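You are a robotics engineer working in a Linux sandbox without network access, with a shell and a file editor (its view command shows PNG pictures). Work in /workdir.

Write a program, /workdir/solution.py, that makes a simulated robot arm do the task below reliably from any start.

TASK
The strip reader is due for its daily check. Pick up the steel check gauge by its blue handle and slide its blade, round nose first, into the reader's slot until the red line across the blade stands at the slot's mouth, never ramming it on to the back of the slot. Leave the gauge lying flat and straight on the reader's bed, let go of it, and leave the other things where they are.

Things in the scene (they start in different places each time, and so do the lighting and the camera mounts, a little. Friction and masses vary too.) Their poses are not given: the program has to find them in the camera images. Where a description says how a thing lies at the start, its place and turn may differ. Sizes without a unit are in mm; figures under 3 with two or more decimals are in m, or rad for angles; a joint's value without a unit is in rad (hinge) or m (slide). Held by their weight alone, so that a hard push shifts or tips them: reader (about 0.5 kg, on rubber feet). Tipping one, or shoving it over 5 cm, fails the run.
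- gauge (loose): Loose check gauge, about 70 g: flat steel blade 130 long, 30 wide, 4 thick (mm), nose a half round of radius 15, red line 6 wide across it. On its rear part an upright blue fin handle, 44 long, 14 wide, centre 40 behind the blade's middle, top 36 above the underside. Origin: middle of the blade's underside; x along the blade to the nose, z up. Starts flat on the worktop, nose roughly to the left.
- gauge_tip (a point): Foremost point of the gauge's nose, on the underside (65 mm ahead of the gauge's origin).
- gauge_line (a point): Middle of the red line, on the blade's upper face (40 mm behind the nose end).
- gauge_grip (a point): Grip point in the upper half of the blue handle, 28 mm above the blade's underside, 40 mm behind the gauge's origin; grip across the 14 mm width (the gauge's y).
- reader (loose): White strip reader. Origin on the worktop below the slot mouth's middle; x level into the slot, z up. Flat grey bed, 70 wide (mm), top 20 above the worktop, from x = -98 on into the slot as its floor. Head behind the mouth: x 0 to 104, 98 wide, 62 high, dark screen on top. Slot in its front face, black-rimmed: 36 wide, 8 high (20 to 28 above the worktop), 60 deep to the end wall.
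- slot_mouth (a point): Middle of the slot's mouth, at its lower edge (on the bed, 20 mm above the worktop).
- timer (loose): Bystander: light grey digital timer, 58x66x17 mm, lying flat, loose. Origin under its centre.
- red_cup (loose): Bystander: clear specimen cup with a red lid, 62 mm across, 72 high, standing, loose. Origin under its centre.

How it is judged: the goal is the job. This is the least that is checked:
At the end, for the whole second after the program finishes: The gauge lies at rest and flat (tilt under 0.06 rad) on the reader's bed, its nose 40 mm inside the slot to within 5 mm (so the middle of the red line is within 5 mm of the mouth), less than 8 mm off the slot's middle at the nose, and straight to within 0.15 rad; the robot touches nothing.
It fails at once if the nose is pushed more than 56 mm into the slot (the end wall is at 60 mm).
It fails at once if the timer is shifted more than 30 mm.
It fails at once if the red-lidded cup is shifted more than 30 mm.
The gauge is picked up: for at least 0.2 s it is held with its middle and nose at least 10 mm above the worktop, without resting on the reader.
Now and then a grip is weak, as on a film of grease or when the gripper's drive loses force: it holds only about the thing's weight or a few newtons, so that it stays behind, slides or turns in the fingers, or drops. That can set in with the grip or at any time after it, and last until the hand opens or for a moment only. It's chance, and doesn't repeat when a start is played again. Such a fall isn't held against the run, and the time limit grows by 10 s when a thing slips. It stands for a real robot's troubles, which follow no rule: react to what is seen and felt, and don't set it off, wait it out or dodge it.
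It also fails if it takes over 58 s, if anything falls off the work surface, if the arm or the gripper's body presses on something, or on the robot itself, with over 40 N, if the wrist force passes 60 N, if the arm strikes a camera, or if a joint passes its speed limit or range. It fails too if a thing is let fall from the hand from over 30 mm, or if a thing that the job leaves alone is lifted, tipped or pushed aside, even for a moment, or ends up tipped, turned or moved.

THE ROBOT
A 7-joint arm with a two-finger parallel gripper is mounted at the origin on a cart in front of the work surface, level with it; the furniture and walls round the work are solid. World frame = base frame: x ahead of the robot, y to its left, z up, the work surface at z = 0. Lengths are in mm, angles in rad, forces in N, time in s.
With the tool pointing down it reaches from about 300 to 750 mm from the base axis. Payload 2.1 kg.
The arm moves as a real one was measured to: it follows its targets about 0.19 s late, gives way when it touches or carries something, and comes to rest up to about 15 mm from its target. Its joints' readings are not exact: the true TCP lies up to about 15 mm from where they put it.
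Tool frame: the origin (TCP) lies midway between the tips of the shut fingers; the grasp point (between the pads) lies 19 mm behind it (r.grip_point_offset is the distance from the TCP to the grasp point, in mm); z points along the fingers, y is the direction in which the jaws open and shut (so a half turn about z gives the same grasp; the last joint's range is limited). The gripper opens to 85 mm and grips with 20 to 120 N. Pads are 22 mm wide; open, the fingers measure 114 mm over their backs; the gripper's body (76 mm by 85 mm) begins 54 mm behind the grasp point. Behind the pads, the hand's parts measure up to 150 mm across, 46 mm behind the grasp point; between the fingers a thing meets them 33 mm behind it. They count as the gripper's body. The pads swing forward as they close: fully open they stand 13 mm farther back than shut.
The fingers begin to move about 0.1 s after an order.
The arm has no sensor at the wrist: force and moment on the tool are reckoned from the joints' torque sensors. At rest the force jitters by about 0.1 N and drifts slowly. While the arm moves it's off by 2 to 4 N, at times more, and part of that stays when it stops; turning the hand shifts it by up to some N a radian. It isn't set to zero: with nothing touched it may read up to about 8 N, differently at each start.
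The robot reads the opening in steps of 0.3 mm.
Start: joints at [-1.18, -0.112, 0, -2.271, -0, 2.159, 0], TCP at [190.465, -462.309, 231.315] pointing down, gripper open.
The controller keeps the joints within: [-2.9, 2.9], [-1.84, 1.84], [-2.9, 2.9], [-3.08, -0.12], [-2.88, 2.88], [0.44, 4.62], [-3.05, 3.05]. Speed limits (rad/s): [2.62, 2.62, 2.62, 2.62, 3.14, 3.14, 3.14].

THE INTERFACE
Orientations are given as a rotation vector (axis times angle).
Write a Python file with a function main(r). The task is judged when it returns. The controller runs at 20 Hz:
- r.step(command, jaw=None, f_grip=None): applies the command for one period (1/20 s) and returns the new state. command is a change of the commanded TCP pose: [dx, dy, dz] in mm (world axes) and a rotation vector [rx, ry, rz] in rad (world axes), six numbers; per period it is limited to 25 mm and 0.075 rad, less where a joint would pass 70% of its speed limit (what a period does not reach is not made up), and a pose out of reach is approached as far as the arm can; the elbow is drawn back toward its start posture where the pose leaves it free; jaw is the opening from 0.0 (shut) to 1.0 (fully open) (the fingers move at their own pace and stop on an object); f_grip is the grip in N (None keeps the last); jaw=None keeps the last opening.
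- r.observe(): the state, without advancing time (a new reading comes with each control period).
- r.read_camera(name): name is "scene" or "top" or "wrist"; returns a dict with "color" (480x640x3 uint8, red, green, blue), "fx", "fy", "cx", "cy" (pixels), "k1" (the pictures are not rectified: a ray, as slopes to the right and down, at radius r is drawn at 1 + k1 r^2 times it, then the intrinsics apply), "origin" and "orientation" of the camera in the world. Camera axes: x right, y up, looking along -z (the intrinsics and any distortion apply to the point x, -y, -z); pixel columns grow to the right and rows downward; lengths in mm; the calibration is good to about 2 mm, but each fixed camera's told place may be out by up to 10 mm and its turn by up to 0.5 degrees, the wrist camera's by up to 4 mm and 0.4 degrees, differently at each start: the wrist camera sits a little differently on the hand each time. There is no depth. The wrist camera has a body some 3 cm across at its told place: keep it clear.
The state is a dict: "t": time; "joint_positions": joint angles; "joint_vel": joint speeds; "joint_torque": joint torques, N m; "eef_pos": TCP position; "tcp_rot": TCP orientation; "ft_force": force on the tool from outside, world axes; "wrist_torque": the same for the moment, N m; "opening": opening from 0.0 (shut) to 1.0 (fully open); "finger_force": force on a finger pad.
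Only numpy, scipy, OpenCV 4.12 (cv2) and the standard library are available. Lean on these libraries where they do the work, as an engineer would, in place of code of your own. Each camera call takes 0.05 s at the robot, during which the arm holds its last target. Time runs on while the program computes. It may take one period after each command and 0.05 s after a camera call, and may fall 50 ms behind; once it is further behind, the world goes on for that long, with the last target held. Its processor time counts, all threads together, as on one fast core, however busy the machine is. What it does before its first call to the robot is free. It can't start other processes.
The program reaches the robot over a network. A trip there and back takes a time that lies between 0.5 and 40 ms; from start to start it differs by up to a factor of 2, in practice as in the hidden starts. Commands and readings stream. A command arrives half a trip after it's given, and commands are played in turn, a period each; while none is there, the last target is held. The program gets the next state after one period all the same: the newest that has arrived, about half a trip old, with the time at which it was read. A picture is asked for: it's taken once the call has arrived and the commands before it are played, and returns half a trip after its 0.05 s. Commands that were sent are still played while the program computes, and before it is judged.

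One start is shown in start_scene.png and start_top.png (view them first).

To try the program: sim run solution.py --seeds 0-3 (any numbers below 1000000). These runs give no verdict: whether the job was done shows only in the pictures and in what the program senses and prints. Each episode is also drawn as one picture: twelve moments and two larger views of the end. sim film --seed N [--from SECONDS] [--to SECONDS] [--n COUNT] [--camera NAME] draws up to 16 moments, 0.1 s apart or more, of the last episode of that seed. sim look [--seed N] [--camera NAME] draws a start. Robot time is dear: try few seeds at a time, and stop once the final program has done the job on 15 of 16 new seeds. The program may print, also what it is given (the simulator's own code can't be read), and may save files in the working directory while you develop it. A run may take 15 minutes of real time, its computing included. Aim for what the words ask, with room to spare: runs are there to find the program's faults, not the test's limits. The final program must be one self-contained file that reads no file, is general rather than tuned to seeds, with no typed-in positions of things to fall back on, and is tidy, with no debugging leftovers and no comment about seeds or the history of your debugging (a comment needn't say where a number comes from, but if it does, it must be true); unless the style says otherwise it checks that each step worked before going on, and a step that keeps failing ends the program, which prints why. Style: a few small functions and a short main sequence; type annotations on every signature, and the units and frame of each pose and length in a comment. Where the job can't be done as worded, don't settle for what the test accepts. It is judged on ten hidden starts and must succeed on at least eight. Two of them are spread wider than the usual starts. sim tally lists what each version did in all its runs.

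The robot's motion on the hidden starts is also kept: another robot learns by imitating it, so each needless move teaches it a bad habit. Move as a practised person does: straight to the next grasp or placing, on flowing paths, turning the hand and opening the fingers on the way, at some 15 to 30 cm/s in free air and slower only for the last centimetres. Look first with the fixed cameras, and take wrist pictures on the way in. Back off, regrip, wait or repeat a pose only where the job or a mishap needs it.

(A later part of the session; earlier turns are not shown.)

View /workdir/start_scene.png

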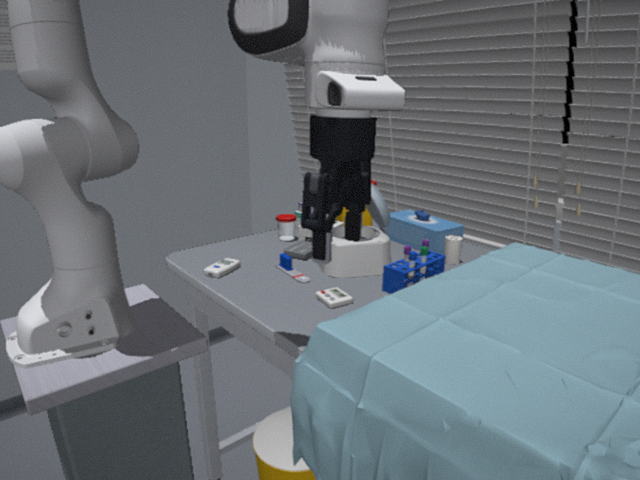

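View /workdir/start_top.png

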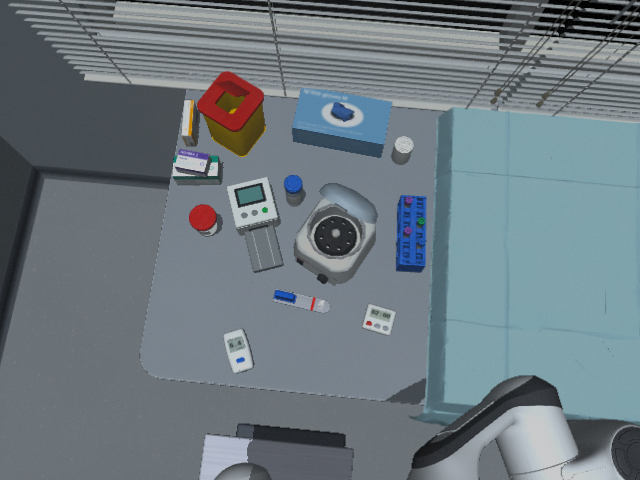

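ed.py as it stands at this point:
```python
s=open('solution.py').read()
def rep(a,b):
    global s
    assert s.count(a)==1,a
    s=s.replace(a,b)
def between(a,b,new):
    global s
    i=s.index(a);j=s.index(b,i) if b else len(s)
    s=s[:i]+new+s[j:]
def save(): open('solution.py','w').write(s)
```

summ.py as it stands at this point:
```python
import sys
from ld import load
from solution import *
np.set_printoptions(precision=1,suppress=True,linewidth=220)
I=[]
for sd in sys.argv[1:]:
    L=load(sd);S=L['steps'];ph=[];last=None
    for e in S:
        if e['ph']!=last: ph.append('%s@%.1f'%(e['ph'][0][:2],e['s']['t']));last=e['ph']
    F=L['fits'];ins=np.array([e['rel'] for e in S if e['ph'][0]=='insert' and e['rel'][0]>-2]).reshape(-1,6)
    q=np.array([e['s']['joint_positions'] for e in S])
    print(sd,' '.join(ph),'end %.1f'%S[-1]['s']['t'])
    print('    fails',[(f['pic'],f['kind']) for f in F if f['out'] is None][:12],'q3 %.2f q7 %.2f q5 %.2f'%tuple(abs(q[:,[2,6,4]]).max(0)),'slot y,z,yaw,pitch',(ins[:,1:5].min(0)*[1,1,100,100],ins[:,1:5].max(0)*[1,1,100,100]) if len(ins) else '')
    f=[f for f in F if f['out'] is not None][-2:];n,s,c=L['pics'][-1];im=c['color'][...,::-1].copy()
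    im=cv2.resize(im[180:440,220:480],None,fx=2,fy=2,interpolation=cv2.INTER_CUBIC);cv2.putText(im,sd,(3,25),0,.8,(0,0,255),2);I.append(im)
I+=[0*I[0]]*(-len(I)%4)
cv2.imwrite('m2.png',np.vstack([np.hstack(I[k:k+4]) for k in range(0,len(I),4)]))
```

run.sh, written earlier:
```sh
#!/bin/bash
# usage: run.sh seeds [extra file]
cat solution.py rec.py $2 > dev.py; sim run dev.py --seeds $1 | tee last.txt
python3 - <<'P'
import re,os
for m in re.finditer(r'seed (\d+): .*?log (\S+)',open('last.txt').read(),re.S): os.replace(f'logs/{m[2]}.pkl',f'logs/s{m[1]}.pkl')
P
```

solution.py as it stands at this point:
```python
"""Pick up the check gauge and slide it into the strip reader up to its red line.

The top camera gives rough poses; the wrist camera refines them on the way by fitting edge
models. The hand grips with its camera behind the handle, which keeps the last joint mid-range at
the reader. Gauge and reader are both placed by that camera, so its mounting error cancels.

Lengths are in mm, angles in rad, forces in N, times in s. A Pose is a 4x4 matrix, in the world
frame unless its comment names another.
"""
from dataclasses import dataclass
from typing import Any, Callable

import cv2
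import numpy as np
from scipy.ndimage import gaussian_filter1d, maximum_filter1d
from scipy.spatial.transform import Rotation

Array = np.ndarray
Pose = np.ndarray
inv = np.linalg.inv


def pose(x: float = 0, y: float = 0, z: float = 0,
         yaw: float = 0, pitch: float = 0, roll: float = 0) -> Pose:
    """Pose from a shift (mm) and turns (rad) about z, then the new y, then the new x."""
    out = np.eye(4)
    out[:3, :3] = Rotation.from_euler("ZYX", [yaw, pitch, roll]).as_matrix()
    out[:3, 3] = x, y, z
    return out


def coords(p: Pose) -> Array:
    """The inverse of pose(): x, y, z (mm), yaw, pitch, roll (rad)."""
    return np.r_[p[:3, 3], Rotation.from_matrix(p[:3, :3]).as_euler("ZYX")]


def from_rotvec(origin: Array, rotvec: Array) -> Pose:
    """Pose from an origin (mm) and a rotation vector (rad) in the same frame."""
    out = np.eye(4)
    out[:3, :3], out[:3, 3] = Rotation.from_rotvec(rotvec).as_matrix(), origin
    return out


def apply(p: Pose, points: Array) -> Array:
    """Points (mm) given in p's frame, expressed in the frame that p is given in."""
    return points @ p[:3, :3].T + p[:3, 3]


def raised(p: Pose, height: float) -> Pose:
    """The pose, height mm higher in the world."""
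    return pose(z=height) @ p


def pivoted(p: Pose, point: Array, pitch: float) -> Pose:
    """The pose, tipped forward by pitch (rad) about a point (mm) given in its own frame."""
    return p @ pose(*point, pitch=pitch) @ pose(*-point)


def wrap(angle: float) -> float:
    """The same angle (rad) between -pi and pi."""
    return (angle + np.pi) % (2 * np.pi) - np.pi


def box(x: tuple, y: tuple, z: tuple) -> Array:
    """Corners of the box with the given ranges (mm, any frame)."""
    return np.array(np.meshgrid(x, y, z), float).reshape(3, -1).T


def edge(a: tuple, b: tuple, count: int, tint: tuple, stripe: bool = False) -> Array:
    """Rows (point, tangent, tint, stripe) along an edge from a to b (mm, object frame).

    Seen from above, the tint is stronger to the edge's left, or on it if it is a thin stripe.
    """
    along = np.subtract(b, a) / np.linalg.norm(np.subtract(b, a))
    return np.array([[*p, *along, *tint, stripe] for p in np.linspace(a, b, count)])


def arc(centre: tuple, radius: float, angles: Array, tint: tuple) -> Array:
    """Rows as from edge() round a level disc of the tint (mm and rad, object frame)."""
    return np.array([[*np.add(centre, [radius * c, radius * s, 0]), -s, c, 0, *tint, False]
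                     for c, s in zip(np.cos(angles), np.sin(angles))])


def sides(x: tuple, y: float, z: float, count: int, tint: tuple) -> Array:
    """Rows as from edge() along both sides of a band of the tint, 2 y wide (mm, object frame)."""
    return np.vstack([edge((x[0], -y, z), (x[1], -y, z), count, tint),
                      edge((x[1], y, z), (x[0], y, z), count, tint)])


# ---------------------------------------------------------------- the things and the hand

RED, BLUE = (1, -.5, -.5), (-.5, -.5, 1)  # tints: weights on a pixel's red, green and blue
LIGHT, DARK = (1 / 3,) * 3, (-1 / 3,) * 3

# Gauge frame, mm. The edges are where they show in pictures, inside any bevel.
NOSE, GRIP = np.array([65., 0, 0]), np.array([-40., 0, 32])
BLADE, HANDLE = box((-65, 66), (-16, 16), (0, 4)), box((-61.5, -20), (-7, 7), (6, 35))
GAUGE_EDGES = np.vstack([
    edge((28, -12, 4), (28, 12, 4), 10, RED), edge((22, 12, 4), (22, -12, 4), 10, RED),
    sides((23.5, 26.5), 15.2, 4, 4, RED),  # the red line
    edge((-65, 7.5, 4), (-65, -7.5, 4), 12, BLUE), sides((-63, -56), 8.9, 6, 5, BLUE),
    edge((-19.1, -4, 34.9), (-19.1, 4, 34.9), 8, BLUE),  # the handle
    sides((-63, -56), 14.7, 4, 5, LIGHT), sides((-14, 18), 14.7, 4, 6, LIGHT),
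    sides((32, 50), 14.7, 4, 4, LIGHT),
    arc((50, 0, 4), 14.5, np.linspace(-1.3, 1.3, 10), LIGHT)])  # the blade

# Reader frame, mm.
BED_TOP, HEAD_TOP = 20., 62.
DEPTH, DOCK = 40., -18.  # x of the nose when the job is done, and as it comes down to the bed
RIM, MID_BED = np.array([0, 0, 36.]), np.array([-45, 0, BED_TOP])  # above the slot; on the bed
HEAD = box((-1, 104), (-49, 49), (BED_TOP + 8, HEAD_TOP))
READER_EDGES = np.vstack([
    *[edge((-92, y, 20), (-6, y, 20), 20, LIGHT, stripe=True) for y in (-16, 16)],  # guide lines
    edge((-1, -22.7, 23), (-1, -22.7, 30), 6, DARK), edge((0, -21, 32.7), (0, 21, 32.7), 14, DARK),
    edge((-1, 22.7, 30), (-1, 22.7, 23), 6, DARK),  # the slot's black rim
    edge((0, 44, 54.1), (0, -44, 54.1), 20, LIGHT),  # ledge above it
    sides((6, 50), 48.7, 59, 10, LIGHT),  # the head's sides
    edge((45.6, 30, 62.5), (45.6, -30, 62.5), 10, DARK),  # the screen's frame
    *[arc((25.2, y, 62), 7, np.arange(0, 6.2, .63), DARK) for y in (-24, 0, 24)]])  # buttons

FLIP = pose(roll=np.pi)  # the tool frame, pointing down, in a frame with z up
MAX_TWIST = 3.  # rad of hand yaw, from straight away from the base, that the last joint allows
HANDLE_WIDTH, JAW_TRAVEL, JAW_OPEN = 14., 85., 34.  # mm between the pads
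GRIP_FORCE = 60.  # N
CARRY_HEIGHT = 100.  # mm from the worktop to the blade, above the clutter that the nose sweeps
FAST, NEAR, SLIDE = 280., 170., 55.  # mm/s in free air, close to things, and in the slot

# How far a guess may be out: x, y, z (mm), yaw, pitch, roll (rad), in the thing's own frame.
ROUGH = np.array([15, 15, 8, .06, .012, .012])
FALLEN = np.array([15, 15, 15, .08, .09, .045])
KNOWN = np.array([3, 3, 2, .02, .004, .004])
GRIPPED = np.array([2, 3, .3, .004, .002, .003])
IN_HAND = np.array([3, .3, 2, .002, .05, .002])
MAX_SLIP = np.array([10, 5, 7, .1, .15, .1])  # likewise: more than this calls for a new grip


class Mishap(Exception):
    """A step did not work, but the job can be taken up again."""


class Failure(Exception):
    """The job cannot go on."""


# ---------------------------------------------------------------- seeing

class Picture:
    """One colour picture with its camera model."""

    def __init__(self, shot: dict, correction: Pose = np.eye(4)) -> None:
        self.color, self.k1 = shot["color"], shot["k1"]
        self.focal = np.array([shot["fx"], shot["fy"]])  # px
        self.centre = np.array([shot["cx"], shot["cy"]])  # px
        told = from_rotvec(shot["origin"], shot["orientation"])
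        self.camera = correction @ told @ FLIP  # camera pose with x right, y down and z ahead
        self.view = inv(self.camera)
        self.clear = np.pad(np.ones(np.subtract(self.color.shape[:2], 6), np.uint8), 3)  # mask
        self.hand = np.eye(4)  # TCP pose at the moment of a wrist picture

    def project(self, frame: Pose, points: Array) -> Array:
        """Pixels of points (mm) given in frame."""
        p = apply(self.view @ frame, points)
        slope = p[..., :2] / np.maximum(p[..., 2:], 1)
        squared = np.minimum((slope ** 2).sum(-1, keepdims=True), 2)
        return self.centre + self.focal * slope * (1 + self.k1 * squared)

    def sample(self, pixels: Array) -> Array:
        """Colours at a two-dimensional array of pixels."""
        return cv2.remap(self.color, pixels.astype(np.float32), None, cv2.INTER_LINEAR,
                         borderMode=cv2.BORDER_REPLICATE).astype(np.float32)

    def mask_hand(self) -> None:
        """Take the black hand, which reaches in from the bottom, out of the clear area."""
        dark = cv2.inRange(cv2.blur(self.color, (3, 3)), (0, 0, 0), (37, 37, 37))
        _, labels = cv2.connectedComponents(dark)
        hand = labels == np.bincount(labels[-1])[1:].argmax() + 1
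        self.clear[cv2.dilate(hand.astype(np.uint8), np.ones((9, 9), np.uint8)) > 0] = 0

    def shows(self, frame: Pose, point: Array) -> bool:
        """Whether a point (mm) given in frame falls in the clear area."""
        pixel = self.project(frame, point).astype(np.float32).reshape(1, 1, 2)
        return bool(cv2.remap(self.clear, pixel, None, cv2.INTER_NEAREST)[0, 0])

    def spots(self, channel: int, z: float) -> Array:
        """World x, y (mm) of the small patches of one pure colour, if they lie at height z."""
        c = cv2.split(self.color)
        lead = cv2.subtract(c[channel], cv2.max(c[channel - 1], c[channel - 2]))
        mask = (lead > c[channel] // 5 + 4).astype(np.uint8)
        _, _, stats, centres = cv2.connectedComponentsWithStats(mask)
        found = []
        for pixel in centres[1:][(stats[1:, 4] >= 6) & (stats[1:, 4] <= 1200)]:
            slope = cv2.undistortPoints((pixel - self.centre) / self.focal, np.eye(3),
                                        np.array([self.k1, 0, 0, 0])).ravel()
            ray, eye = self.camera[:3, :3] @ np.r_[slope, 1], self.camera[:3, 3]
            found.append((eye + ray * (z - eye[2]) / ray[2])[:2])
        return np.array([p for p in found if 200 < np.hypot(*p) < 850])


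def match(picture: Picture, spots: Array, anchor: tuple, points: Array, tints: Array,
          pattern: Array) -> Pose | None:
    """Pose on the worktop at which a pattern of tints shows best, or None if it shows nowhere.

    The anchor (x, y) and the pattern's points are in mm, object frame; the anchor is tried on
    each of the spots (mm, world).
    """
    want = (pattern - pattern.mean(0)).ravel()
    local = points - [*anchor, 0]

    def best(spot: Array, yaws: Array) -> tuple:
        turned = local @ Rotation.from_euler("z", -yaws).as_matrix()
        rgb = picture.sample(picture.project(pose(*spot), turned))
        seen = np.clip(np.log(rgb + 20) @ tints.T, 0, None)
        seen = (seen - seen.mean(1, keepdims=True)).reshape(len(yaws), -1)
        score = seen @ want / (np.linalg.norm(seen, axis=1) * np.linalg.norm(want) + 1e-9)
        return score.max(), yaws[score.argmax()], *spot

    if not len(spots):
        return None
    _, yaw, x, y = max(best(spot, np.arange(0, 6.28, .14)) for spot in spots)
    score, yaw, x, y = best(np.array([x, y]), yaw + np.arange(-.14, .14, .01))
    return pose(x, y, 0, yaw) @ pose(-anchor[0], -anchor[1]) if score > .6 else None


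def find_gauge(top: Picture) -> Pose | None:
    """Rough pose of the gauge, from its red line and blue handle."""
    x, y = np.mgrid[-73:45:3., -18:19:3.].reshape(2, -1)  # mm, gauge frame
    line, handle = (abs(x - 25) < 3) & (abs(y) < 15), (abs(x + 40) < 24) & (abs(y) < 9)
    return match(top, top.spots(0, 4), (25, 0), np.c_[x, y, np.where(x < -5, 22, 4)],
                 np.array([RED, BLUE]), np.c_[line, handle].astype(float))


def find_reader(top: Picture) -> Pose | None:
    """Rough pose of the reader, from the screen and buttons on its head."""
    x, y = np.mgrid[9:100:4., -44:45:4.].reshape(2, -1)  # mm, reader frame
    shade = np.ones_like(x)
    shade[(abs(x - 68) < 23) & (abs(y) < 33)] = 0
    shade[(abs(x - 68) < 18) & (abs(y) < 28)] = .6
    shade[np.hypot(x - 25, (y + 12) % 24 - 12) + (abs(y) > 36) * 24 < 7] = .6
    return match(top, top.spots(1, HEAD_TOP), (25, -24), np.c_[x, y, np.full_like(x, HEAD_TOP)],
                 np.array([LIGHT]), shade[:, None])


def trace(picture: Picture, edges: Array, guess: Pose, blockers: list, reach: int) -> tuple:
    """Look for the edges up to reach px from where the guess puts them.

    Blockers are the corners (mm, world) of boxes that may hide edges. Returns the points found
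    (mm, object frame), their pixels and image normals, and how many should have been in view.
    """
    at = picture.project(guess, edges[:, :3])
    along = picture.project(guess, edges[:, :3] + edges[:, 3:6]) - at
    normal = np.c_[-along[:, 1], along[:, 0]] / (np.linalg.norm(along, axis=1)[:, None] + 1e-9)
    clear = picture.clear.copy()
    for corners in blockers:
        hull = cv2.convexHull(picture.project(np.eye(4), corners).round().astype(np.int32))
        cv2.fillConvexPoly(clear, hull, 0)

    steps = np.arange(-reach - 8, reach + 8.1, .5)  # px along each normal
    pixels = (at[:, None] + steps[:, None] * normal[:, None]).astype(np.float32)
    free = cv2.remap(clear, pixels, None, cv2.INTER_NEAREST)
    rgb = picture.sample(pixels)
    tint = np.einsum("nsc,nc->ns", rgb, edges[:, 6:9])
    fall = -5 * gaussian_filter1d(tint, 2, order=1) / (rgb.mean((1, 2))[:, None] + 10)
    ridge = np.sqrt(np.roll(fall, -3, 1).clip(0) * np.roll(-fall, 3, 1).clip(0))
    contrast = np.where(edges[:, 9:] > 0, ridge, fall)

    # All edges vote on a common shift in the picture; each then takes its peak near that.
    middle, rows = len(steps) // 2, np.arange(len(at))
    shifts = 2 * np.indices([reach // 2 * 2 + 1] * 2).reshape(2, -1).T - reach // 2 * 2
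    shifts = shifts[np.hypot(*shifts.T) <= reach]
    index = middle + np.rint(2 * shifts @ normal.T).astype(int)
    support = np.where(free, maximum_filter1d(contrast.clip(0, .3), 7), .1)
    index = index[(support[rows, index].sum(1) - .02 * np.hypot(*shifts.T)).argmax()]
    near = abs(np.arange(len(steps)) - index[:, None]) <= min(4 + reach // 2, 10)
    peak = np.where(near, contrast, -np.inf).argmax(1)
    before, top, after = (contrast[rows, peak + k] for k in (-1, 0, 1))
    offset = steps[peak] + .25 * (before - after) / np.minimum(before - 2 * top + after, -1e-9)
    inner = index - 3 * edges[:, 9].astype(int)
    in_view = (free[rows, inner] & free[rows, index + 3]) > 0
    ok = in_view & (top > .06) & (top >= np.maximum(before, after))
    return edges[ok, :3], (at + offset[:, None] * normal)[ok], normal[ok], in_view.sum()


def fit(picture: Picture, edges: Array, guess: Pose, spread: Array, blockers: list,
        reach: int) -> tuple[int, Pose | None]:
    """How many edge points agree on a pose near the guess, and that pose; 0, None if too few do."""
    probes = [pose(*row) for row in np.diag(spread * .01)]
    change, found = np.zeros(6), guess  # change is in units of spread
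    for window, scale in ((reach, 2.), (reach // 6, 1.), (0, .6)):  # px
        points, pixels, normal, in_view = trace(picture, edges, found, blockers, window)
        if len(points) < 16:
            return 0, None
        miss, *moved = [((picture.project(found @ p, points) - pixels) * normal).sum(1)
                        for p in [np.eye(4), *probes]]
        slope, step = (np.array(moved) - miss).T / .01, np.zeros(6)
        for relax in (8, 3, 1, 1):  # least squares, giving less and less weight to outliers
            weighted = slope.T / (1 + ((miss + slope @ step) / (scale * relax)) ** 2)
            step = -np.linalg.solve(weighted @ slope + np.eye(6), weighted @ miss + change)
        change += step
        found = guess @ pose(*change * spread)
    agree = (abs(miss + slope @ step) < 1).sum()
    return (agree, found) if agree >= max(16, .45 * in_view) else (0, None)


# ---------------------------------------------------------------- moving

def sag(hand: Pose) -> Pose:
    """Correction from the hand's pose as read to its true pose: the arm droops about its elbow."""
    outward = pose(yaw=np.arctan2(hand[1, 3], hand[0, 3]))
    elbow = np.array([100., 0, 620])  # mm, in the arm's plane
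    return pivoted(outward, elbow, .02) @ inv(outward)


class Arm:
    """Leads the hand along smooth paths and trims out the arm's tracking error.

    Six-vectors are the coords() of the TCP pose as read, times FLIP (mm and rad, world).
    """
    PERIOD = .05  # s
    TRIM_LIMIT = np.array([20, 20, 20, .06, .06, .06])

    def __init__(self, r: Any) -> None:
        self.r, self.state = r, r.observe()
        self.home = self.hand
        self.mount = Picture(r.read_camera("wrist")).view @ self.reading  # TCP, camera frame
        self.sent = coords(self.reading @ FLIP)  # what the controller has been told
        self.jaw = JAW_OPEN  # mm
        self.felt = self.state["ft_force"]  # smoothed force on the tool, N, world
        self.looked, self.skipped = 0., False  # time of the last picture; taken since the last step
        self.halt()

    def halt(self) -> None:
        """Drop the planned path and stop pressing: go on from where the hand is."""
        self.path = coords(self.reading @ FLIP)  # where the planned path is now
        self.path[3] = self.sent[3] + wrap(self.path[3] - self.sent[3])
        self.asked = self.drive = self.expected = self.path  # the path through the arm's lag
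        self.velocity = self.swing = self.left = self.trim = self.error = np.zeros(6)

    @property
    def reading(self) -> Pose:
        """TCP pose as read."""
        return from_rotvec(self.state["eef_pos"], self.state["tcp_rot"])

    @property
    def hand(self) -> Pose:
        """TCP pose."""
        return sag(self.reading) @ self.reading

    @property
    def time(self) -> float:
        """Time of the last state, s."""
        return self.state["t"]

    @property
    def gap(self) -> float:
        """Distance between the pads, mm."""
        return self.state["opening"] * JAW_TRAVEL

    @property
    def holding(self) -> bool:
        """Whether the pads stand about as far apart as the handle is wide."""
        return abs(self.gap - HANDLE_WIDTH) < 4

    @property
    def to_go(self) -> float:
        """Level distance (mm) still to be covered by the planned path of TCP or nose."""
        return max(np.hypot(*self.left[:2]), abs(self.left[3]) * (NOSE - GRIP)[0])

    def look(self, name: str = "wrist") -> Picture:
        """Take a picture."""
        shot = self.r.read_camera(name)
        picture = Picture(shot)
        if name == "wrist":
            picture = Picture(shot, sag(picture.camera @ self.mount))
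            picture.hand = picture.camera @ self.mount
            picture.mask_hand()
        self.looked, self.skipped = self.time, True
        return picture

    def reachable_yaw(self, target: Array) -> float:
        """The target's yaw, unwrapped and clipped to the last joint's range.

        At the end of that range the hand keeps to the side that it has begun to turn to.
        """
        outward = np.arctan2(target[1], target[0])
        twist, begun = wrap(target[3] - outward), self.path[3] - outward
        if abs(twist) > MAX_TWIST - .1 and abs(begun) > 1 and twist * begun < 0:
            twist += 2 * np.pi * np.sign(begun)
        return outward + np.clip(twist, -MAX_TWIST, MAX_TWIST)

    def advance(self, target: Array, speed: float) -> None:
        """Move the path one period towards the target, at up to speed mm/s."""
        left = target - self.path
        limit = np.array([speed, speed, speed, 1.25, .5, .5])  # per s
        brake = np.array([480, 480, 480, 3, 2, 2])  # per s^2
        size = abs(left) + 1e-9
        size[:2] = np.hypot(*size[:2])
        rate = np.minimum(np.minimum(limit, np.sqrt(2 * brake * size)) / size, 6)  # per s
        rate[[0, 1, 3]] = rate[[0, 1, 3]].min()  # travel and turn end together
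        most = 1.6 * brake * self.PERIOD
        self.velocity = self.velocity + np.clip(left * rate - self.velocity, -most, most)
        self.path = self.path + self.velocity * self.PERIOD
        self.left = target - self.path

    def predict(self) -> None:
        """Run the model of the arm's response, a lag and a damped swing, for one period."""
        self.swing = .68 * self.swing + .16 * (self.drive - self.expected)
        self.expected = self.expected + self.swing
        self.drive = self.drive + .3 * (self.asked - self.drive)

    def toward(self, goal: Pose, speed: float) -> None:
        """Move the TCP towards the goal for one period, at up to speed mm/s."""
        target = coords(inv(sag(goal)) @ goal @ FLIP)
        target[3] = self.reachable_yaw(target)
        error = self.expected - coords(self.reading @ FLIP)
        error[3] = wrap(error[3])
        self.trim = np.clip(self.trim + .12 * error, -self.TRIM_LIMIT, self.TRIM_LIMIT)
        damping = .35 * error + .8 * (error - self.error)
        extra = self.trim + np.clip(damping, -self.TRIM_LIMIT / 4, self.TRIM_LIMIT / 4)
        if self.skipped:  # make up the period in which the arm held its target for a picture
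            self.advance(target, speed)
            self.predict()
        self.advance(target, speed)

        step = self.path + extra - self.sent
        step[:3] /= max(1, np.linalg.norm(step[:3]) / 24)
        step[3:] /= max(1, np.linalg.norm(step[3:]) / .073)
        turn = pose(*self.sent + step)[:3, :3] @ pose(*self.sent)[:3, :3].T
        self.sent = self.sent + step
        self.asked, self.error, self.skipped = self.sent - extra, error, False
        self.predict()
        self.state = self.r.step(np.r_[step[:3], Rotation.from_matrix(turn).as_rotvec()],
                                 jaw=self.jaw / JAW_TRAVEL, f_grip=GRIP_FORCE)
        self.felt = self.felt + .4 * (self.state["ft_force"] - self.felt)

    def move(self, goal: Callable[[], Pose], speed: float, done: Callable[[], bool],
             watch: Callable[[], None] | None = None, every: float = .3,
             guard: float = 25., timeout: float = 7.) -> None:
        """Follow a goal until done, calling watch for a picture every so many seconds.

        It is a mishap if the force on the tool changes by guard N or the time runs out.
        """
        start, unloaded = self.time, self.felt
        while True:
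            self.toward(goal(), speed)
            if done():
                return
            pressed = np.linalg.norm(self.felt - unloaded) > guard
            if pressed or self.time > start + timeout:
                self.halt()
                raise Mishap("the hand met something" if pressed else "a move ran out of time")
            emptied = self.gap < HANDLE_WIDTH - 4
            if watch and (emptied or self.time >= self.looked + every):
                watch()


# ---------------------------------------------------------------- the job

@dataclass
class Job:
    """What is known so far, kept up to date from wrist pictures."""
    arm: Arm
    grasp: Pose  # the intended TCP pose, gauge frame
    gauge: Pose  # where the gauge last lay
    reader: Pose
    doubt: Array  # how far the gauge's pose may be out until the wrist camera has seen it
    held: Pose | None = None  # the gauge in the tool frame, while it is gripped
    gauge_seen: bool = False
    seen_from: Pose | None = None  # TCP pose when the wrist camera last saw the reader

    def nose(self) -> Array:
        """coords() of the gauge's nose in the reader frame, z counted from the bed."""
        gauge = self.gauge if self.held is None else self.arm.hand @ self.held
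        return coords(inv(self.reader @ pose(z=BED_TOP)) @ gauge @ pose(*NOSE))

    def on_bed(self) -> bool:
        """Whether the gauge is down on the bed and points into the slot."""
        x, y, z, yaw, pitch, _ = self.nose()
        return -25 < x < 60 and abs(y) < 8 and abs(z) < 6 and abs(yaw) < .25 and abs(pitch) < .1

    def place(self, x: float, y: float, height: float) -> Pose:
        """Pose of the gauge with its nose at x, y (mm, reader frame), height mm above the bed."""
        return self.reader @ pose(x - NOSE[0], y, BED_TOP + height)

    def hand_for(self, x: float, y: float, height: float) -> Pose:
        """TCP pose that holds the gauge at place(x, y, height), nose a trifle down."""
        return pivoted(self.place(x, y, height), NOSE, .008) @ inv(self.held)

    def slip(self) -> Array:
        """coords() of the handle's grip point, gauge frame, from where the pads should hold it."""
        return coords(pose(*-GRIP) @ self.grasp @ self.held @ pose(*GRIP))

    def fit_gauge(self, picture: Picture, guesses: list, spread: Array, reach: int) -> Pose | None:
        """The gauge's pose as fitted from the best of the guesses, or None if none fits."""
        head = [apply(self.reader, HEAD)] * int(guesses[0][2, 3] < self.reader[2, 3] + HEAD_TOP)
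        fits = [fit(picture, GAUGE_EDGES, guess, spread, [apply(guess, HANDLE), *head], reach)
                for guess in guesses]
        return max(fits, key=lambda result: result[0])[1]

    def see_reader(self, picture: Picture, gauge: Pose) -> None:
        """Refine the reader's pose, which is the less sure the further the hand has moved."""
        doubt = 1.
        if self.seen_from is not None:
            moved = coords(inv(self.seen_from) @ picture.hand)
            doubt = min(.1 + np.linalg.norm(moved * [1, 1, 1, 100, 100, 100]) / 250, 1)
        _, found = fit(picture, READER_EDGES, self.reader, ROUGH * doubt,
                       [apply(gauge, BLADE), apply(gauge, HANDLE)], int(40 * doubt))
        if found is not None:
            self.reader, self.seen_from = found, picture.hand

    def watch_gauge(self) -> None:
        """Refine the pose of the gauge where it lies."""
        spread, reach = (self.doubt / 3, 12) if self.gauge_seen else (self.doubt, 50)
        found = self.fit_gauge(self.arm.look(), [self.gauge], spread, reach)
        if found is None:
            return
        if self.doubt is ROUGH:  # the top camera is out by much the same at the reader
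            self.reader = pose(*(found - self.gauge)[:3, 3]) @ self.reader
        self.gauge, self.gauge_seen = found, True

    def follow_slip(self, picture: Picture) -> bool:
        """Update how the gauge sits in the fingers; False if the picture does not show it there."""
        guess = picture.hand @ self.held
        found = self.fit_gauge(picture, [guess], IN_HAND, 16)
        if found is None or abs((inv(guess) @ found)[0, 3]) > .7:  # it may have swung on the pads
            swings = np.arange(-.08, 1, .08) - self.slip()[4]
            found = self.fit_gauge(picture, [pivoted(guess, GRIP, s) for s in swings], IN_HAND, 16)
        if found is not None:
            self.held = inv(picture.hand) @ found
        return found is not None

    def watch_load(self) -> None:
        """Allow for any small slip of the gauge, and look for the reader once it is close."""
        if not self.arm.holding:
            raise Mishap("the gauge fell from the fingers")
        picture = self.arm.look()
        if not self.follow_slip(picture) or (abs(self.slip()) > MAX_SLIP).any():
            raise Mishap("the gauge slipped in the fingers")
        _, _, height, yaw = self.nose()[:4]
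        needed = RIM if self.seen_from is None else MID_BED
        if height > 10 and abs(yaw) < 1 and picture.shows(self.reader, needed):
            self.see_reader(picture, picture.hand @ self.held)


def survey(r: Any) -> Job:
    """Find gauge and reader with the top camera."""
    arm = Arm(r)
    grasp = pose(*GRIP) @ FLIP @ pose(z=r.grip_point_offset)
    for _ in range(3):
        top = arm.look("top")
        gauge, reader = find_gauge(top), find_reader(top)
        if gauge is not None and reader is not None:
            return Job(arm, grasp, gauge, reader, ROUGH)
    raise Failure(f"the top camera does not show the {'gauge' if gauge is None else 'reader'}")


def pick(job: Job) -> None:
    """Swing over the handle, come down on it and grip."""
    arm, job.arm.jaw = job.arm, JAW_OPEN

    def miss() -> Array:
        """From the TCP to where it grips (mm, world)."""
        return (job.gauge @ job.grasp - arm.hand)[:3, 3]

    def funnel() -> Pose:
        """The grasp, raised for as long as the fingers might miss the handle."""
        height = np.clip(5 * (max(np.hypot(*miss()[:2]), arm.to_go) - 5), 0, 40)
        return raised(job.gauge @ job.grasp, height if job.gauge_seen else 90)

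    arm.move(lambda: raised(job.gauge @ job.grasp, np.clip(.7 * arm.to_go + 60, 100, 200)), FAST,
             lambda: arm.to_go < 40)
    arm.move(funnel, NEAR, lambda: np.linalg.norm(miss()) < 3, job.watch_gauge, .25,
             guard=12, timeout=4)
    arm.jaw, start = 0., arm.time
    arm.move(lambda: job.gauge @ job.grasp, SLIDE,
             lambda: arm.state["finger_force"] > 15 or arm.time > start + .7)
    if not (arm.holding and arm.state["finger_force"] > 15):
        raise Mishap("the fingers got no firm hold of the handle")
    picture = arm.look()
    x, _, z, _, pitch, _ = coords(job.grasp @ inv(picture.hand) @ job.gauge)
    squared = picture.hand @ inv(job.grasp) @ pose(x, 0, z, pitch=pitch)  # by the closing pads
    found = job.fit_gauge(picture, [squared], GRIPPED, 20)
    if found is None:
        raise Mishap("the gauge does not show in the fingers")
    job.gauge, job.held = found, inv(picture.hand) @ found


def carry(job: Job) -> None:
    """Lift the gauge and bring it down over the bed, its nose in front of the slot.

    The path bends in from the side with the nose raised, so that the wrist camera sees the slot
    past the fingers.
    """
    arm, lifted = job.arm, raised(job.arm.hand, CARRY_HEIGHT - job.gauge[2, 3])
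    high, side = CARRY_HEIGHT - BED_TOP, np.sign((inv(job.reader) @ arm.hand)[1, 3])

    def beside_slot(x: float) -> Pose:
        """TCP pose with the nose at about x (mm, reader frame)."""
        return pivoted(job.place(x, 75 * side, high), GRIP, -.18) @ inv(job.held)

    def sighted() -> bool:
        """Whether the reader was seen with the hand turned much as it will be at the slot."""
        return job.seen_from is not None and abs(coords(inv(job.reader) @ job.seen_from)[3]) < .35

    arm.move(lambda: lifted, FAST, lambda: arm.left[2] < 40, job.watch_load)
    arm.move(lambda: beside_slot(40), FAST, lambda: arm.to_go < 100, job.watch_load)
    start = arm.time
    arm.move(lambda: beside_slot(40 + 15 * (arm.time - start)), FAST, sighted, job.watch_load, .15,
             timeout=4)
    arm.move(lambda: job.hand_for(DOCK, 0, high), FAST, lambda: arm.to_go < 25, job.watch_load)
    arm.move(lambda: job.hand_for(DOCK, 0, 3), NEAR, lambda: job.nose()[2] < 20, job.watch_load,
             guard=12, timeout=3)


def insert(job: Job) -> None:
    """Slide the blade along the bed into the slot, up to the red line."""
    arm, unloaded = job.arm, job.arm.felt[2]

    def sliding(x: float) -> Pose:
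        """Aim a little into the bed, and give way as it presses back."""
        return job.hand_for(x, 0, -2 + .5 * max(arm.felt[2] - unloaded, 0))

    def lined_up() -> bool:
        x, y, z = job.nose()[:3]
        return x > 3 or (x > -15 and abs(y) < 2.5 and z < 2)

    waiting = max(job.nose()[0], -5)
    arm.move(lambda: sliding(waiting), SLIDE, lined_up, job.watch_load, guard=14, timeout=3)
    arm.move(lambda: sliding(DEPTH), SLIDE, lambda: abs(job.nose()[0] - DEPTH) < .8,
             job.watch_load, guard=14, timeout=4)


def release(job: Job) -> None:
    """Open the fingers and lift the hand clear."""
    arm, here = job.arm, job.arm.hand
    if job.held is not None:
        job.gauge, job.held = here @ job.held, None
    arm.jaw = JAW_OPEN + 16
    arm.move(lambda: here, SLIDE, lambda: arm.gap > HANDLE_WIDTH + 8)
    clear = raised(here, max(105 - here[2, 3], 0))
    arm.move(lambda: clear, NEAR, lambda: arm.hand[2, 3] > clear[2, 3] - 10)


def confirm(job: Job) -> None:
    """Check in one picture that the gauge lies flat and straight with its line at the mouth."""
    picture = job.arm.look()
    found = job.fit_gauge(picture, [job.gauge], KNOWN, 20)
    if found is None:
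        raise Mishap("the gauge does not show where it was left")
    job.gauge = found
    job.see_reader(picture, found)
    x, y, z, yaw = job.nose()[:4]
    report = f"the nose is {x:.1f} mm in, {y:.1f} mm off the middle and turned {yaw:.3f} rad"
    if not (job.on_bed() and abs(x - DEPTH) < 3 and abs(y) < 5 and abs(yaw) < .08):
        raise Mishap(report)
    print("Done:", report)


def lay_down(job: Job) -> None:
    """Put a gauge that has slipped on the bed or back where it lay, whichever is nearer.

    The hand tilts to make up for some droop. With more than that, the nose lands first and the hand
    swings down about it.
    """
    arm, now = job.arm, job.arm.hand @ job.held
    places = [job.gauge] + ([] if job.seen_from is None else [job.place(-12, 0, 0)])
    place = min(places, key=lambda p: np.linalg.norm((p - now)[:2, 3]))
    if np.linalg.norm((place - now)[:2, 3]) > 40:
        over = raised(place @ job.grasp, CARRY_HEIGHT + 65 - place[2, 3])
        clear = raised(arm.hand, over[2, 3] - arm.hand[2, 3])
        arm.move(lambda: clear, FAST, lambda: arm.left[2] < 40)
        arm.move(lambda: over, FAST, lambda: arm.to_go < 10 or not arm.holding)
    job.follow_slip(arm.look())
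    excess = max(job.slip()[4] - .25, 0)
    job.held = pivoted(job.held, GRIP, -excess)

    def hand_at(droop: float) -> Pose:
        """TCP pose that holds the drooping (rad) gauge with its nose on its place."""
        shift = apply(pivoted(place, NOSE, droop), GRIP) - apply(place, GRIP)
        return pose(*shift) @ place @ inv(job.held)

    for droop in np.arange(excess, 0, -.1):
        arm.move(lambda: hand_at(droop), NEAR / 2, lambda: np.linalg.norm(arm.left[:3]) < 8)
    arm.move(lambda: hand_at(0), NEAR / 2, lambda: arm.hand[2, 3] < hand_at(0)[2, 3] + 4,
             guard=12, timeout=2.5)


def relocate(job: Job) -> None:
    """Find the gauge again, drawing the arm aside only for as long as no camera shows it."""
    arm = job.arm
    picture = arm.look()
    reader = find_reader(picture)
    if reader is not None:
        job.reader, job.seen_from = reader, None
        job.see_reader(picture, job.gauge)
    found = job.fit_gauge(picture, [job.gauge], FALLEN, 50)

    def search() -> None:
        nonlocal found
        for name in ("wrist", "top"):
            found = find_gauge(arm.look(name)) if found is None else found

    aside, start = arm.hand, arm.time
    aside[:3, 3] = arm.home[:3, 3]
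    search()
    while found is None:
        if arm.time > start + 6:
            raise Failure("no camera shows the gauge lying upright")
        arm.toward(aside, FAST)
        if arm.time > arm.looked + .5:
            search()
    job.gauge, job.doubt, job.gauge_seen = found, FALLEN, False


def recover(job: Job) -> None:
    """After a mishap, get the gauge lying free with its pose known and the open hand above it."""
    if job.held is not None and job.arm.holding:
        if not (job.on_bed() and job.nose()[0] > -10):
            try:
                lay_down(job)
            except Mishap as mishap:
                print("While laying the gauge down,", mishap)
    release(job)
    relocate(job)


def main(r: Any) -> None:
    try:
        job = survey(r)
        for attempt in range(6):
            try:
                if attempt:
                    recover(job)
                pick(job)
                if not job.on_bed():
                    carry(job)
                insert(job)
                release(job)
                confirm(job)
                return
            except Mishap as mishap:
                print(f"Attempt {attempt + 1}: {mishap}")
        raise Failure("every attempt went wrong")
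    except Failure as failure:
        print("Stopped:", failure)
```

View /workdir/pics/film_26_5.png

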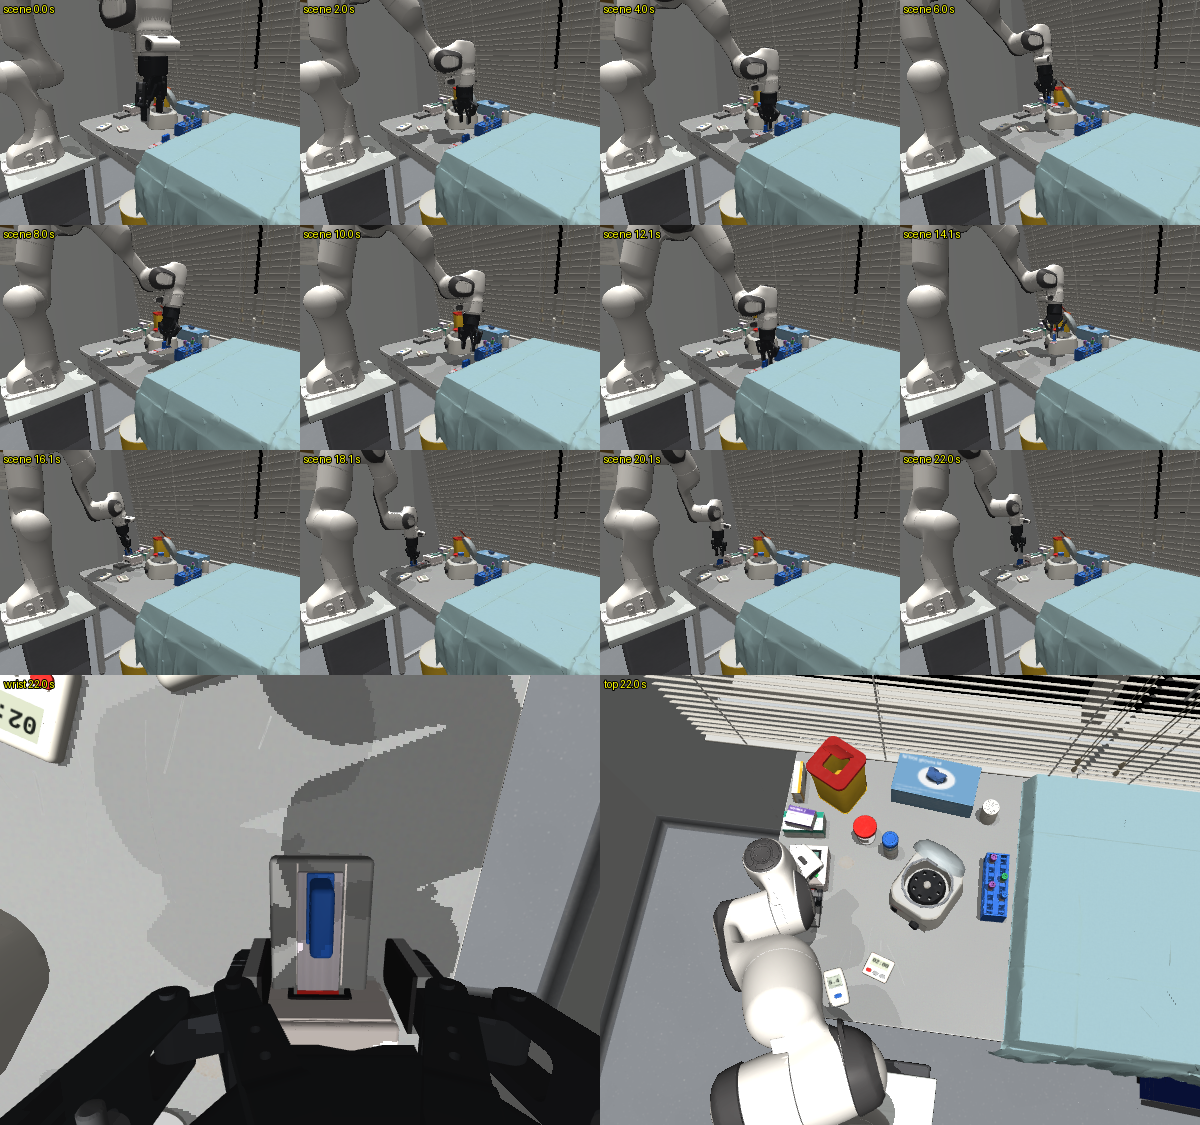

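```bash
cd /workdir && ls logs; cat > t3.py <<'P'
import pickle,sys,glob
from solution import *
np.set_printoptions(precision=1,suppress=True,linewidth=250)
for fn in sys.argv[1:]:
    L=pickle.load(open(f'logs/s{fn}.pkl','rb'));S=L['steps']
    R=[f for f in L['fits'] if f['kind']=='r' and f['out'] is not None][-1]['out']
    felt=S[0]['s']['ft_force'];out=[];last=None
    for e in S:
        felt=felt+.4*(e['s']['ft_force']-felt)
        if e['ph'][0]=='insert':
            if e['ph']!=last: base=felt;out=[]
            out.append([e['rel'][0],*(R[:3,:3].T@(felt-base))])
        last=e['ph']
    o=np.array(out);print(fn,'fx',o[:,1],'|fy| %.1f fz %.1f'%(abs(o[:,2]).max(),o[:,3].max()))
P
python3 t3.py 5 30 53 73 100 101 102 103 104 105 20 70 36
```

```text
s100.pkl
s101.pkl
s102.pkl
s103.pkl
s104.pkl
s105.pkl
s20.pkl
s30.pkl
s5.pkl
s53.pkl
s70.pkl
s73.pkl
5 fx [ 0.  -0.1 -0.4 -0.6 -0.7 -0.6 -0.6 -0.5 -0.5 -0.6 -0.6 -0.7 -0.9 -0.7 -0.7 -0.9 -1.1 -1.2 -1.5 -1.5] |fy| 0.7 fz 3.6
30 fx [ 0.  -0.2 -0.2 -0.3 -0.3 -0.4 -0.5 -0.7 -0.7 -0.6 -0.6 -0.5 -0.5 -0.7 -0.8 -0.7 -0.7 -0.7] |fy| 0.8 fz 1.6
53 fx [ 0.  -0.3 -0.5 -0.7 -0.6 -0.5 -0.2 -0.  -0.1 -0.6 -0.1 -0.  -0.1  0.  -0.  -0.   0.1  0.1] |fy| 1.9 fz 2.7
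73 fx [ 0.  -0.1 -0.4 -0.6 -0.4 -0.3 -0.2  0.  -0.1 -0.2 -0.5 -0.7 -0.7 -0.9 -0.8 -0.8 -0.4] |fy| 0.8 fz 2.3
100 fx [ 0.  -0.2 -0.4 -0.4 -0.3 -0.8 -0.6 -0.8 -0.5 -0.3 -0.7 -0.6 -0.7 -0.4 -0.1 -0.1  0.1  0.3  0.2 -0.1] |fy| 0.4 fz 0.0
101 fx [0.  0.1 0.1 0.2 0.5 0.7 0.6 0.6 0.4 0.4 0.4 0.5 1.1 1.5 1.8 1.9 1.7 1.5 1.4] |fy| 1.1 fz 1.7
102 fx [ 0.   0.1 -0.1 -0.3 -0.6 -0.6 -0.5 -0.3 -0.2 -0.1 -0.3 -0.5 -0.4 -0.5 -0.3 -0.3 -0.4 -0.7] |fy| 1.0 fz 0.1
103 fx [ 0.   0.1 -0.  -0.1  0.2  0.5  0.6  0.7  0.7  1.1  1.2  1.2  1.1  1.1  1.3  1.3  1.3  0.6  0.9  0.7] |fy| 0.6 fz 1.4
104 fx [ 0.  -0.2 -0.4 -0.6 -0.9 -1.2 -0.9 -0.7 -0.5 -0.2 -0.2 -0.5 -0.5 -0.6 -0.5 -0.1  0.2  0.4  0.4] |fy| 0.9 fz 0.0
105 fx [ 0.  -0.  -0.2 -0.4 -0.   0.2  0.1 -0.3 -0.5 -0.6 -0.7 -1.3 -1.2 -1.  -0.6 -0.4 -0.6 -0.8 -0.5] |fy| 1.4 fz 1.0
20 fx [ 0.  -0.1 -0.3 -0.5 -0.8 -1.1 -1.8 -2.4 -2.2 -2.3 -2.3 -2.  -1.8 -1.8 -1.6 -1.4 -1.2 -1.1 -1.1 -1.2] |fy| 0.9 fz 2.6
70 fx [ 0.  -0.3 -0.6 -1.1 -1.1 -1.1 -0.8 -0.8 -1.1 -1.2 -1.7 -1.5 -1.4 -1.3 -1.2 -1.1 -1.  -1.1 -1. ] |fy| 1.0 fz 1.3
Traceback (most recent call last):
  File "/workdir/t3.py", line 5, in <module>
    L=pickle.load(open(f'logs/s{fn}.pkl','rb'));S=L['steps']
                  ~~~~^^^^^^^^^^^^^^^^^^^^^^^^
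FileNotFoundError: [Errno 2] No such file or directory: 'logs/s36.pkl'
```

```bash
cd /workdir && cat > e4.py <<'P'
from ed import *
between("    def follow_slip(","    def watch_load",'''    def follow_slip(self, picture: Picture) -> bool:
        """Update how the gauge sits in the fingers; False if the picture does not show it there."""
        guess = picture.hand @ self.held
        found = self.fit_gauge(picture, [guess], IN_HAND, 16)
        if found is not None and (abs((inv(guess) @ found)[:3, 3]) < [.7, 2, 2]).all():
            return True
        swings = np.arange(-.08, 1, .08) - self.slip()[4]  # rad about the pads' axis
        found = self.fit_gauge(picture, [pivoted(guess, GRIP, s) for s in swings], IN_HAND, 16)
        if found is not None:
            self.held = inv(picture.hand) @ found
        return found is not None

''')
rep("MAX_SLIP = np.array([10, 5, 7, .1, .15, .1])  # likewise: more than this calls for a new grip",
    "MAX_SLIP = np.array([10, 5, 7, .1, .25, .1])  # likewise: more than this calls for a new grip")
rep("job.slip()[4] - .25, 0","job.slip()[4] - MAX_SLIP[4], 0")
rep("GRIP, -.18) @ inv(job.held)","GRIP, -.18) @ job.grasp")
rep("GRIP_FORCE = 60.  # N","GRIP_FORCE, JAM_FORCE = 60., 3.2  # N on the handle; N against the blade that mean it has caught")
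between("    waiting = max(","\n\ndef release",'''    def at_depth(free: Array) -> bool:
        """Whether the line is at the mouth; free is the force (N, world) before the slot."""
        if (free - arm.felt) @ job.reader[:3, 0] > JAM_FORCE:
            arm.halt()
            raise Mishap("the blade caught in the slot")
        return abs(job.nose()[0] - DEPTH) < .8

    waiting = max(job.nose()[0], -5)
    arm.move(lambda: sliding(waiting), SLIDE, lined_up, job.watch_load, guard=14, timeout=3)
    arm.move(lambda: sliding(DEPTH), SLIDE, partial(at_depth, arm.felt), job.watch_load,
             guard=14, timeout=4)
''')
rep("from typing import","from functools import partial\nfrom typing import")
rep('''    reader = find_reader(picture)
    if reader is not None:
        job.reader, job.seen_from = reader, None
        job.see_reader''','''    if picture.shows(job.reader, RIM):
        job.seen_from = None
        job.see_reader''')
rep('''        """From the TCP to where it grips (mm, world)."""
        return (job.gauge @ job.grasp - arm.hand)[:3, 3]
''','''        """From the TCP to where it grips (mm, gauge frame), halved along the long handle."""
        return (job.grasp - inv(job.gauge) @ arm.hand)[:3, 3] * [.5, 1, 1]
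''')
open('solution.py','w').write(__import__('ed').s)
P
python3 e4.py
cat > i1.py <<'P'

_ST={}
def _inject(s,ph,j,c,jaw,f):
    # own jaw loosened for a moment in mid-carry (first grip), then held loose from the slot's mouth on (second grip)
    if ph[0]=='carry' and 't0' not in _ST: _ST['t0']=j.arm.time
    if 't0' in _ST and 1.0<j.arm.time-_ST['t0']<1.45 and jaw<.2: jaw=13.86/85
    if ph[0]=='insert' and j.nose()[0]>5 and not _ST.get('over'): _ST['slot']=1
    if _ST.get('slot'):
        if jaw>.2: _ST['slot']=0;_ST['over']=1
        else: jaw=14.3/85
    return c,jaw,f
P
./run.sh 17,34 i1.py; python3 summ.py 17 34
```

```text
seed 17: ran (14.82 s, 0.26 s of it while the program computed)
  peaks (forces smoothed over 0.04 s; joint_speed as a share of its limit): {'wrist_N': 4.91, 'joint_speed': 0.36}
  printed:
    Attempt 1: the gauge slipped in the fingers
    Done: the nose is 41.7 mm in, 1.3 mm off the middle and turned 0.014 rad
    log 2147_-612
seed 34: ran (20.17 s, 0.28 s of it while the program computed)
  peaks (forces smoothed over 0.04 s; joint_speed as a share of its limit): {'wrist_N': 4.92, 'joint_speed': 0.59}
  printed:
    Attempt 1: the gauge slipped in the fingers
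    Done: the nose is 41.1 mm in, -1.6 mm off the middle and turned -0.012 rad
    log 2167_-794
seed 17 drawn, picture: /workdir/pics/film_28_17.png
seed 34 drawn, picture: /workdir/pics/film_28_34.png
2 run
17 pi@0.2 pi@1.3 pi@2.5 ca@2.9 ca@3.2 ca@4.5 ca@5.1 ca@5.6 in@6.4 in@7.0 la@8.3 la@8.8 re@8.8 re@9.0 pi@9.8 pi@9.9 pi@11.2 in@11.6 in@11.6 re@12.3 re@12.6 end 13.2
    fails [(19, 'r'), (20, 'r'), (25, 'g'), (25, 'g'), (25, 'g'), (25, 'g'), (25, 'g'), (26, 'g'), (26, 'g'), (26, 'g'), (26, 'g'), (26, 'g')] q3 0.40 q7 1.07 q5 0.29 slot y,z,yaw,pitch (array([-0.9, -5.3, -0.9, -1.1]), array([0. , 1.9, 1.3, 3.3]))
34 pi@0.2 pi@1.7 pi@3.2 ca@3.6 ca@4.0 ca@6.3 ca@7.4 ca@7.9 in@8.7 in@9.3 la@10.6 la@11.1 re@11.1 re@11.3 pi@12.2 pi@12.5 pi@13.9 ca@14.3 ca@14.7 ca@14.8 ca@14.9 ca@15.2 in@16.0 in@16.5 re@17.7 re@17.9 end 18.5
    fails [(20, 'g'), (20, 'g'), (20, 'g'), (20, 'g'), (20, 'g'), (20, 'g'), (20, 'g'), (20, 'g'), (26, 'r'), (27, 'r'), (32, 'g'), (32, 'g')] q3 0.35 q7 2.92 q5 0.34 slot y,z,yaw,pitch (array([ -1.4, -10.1,  -1.1,  -1. ]), array([ 0.3,  1.9, -0.3,  7.3]))
```

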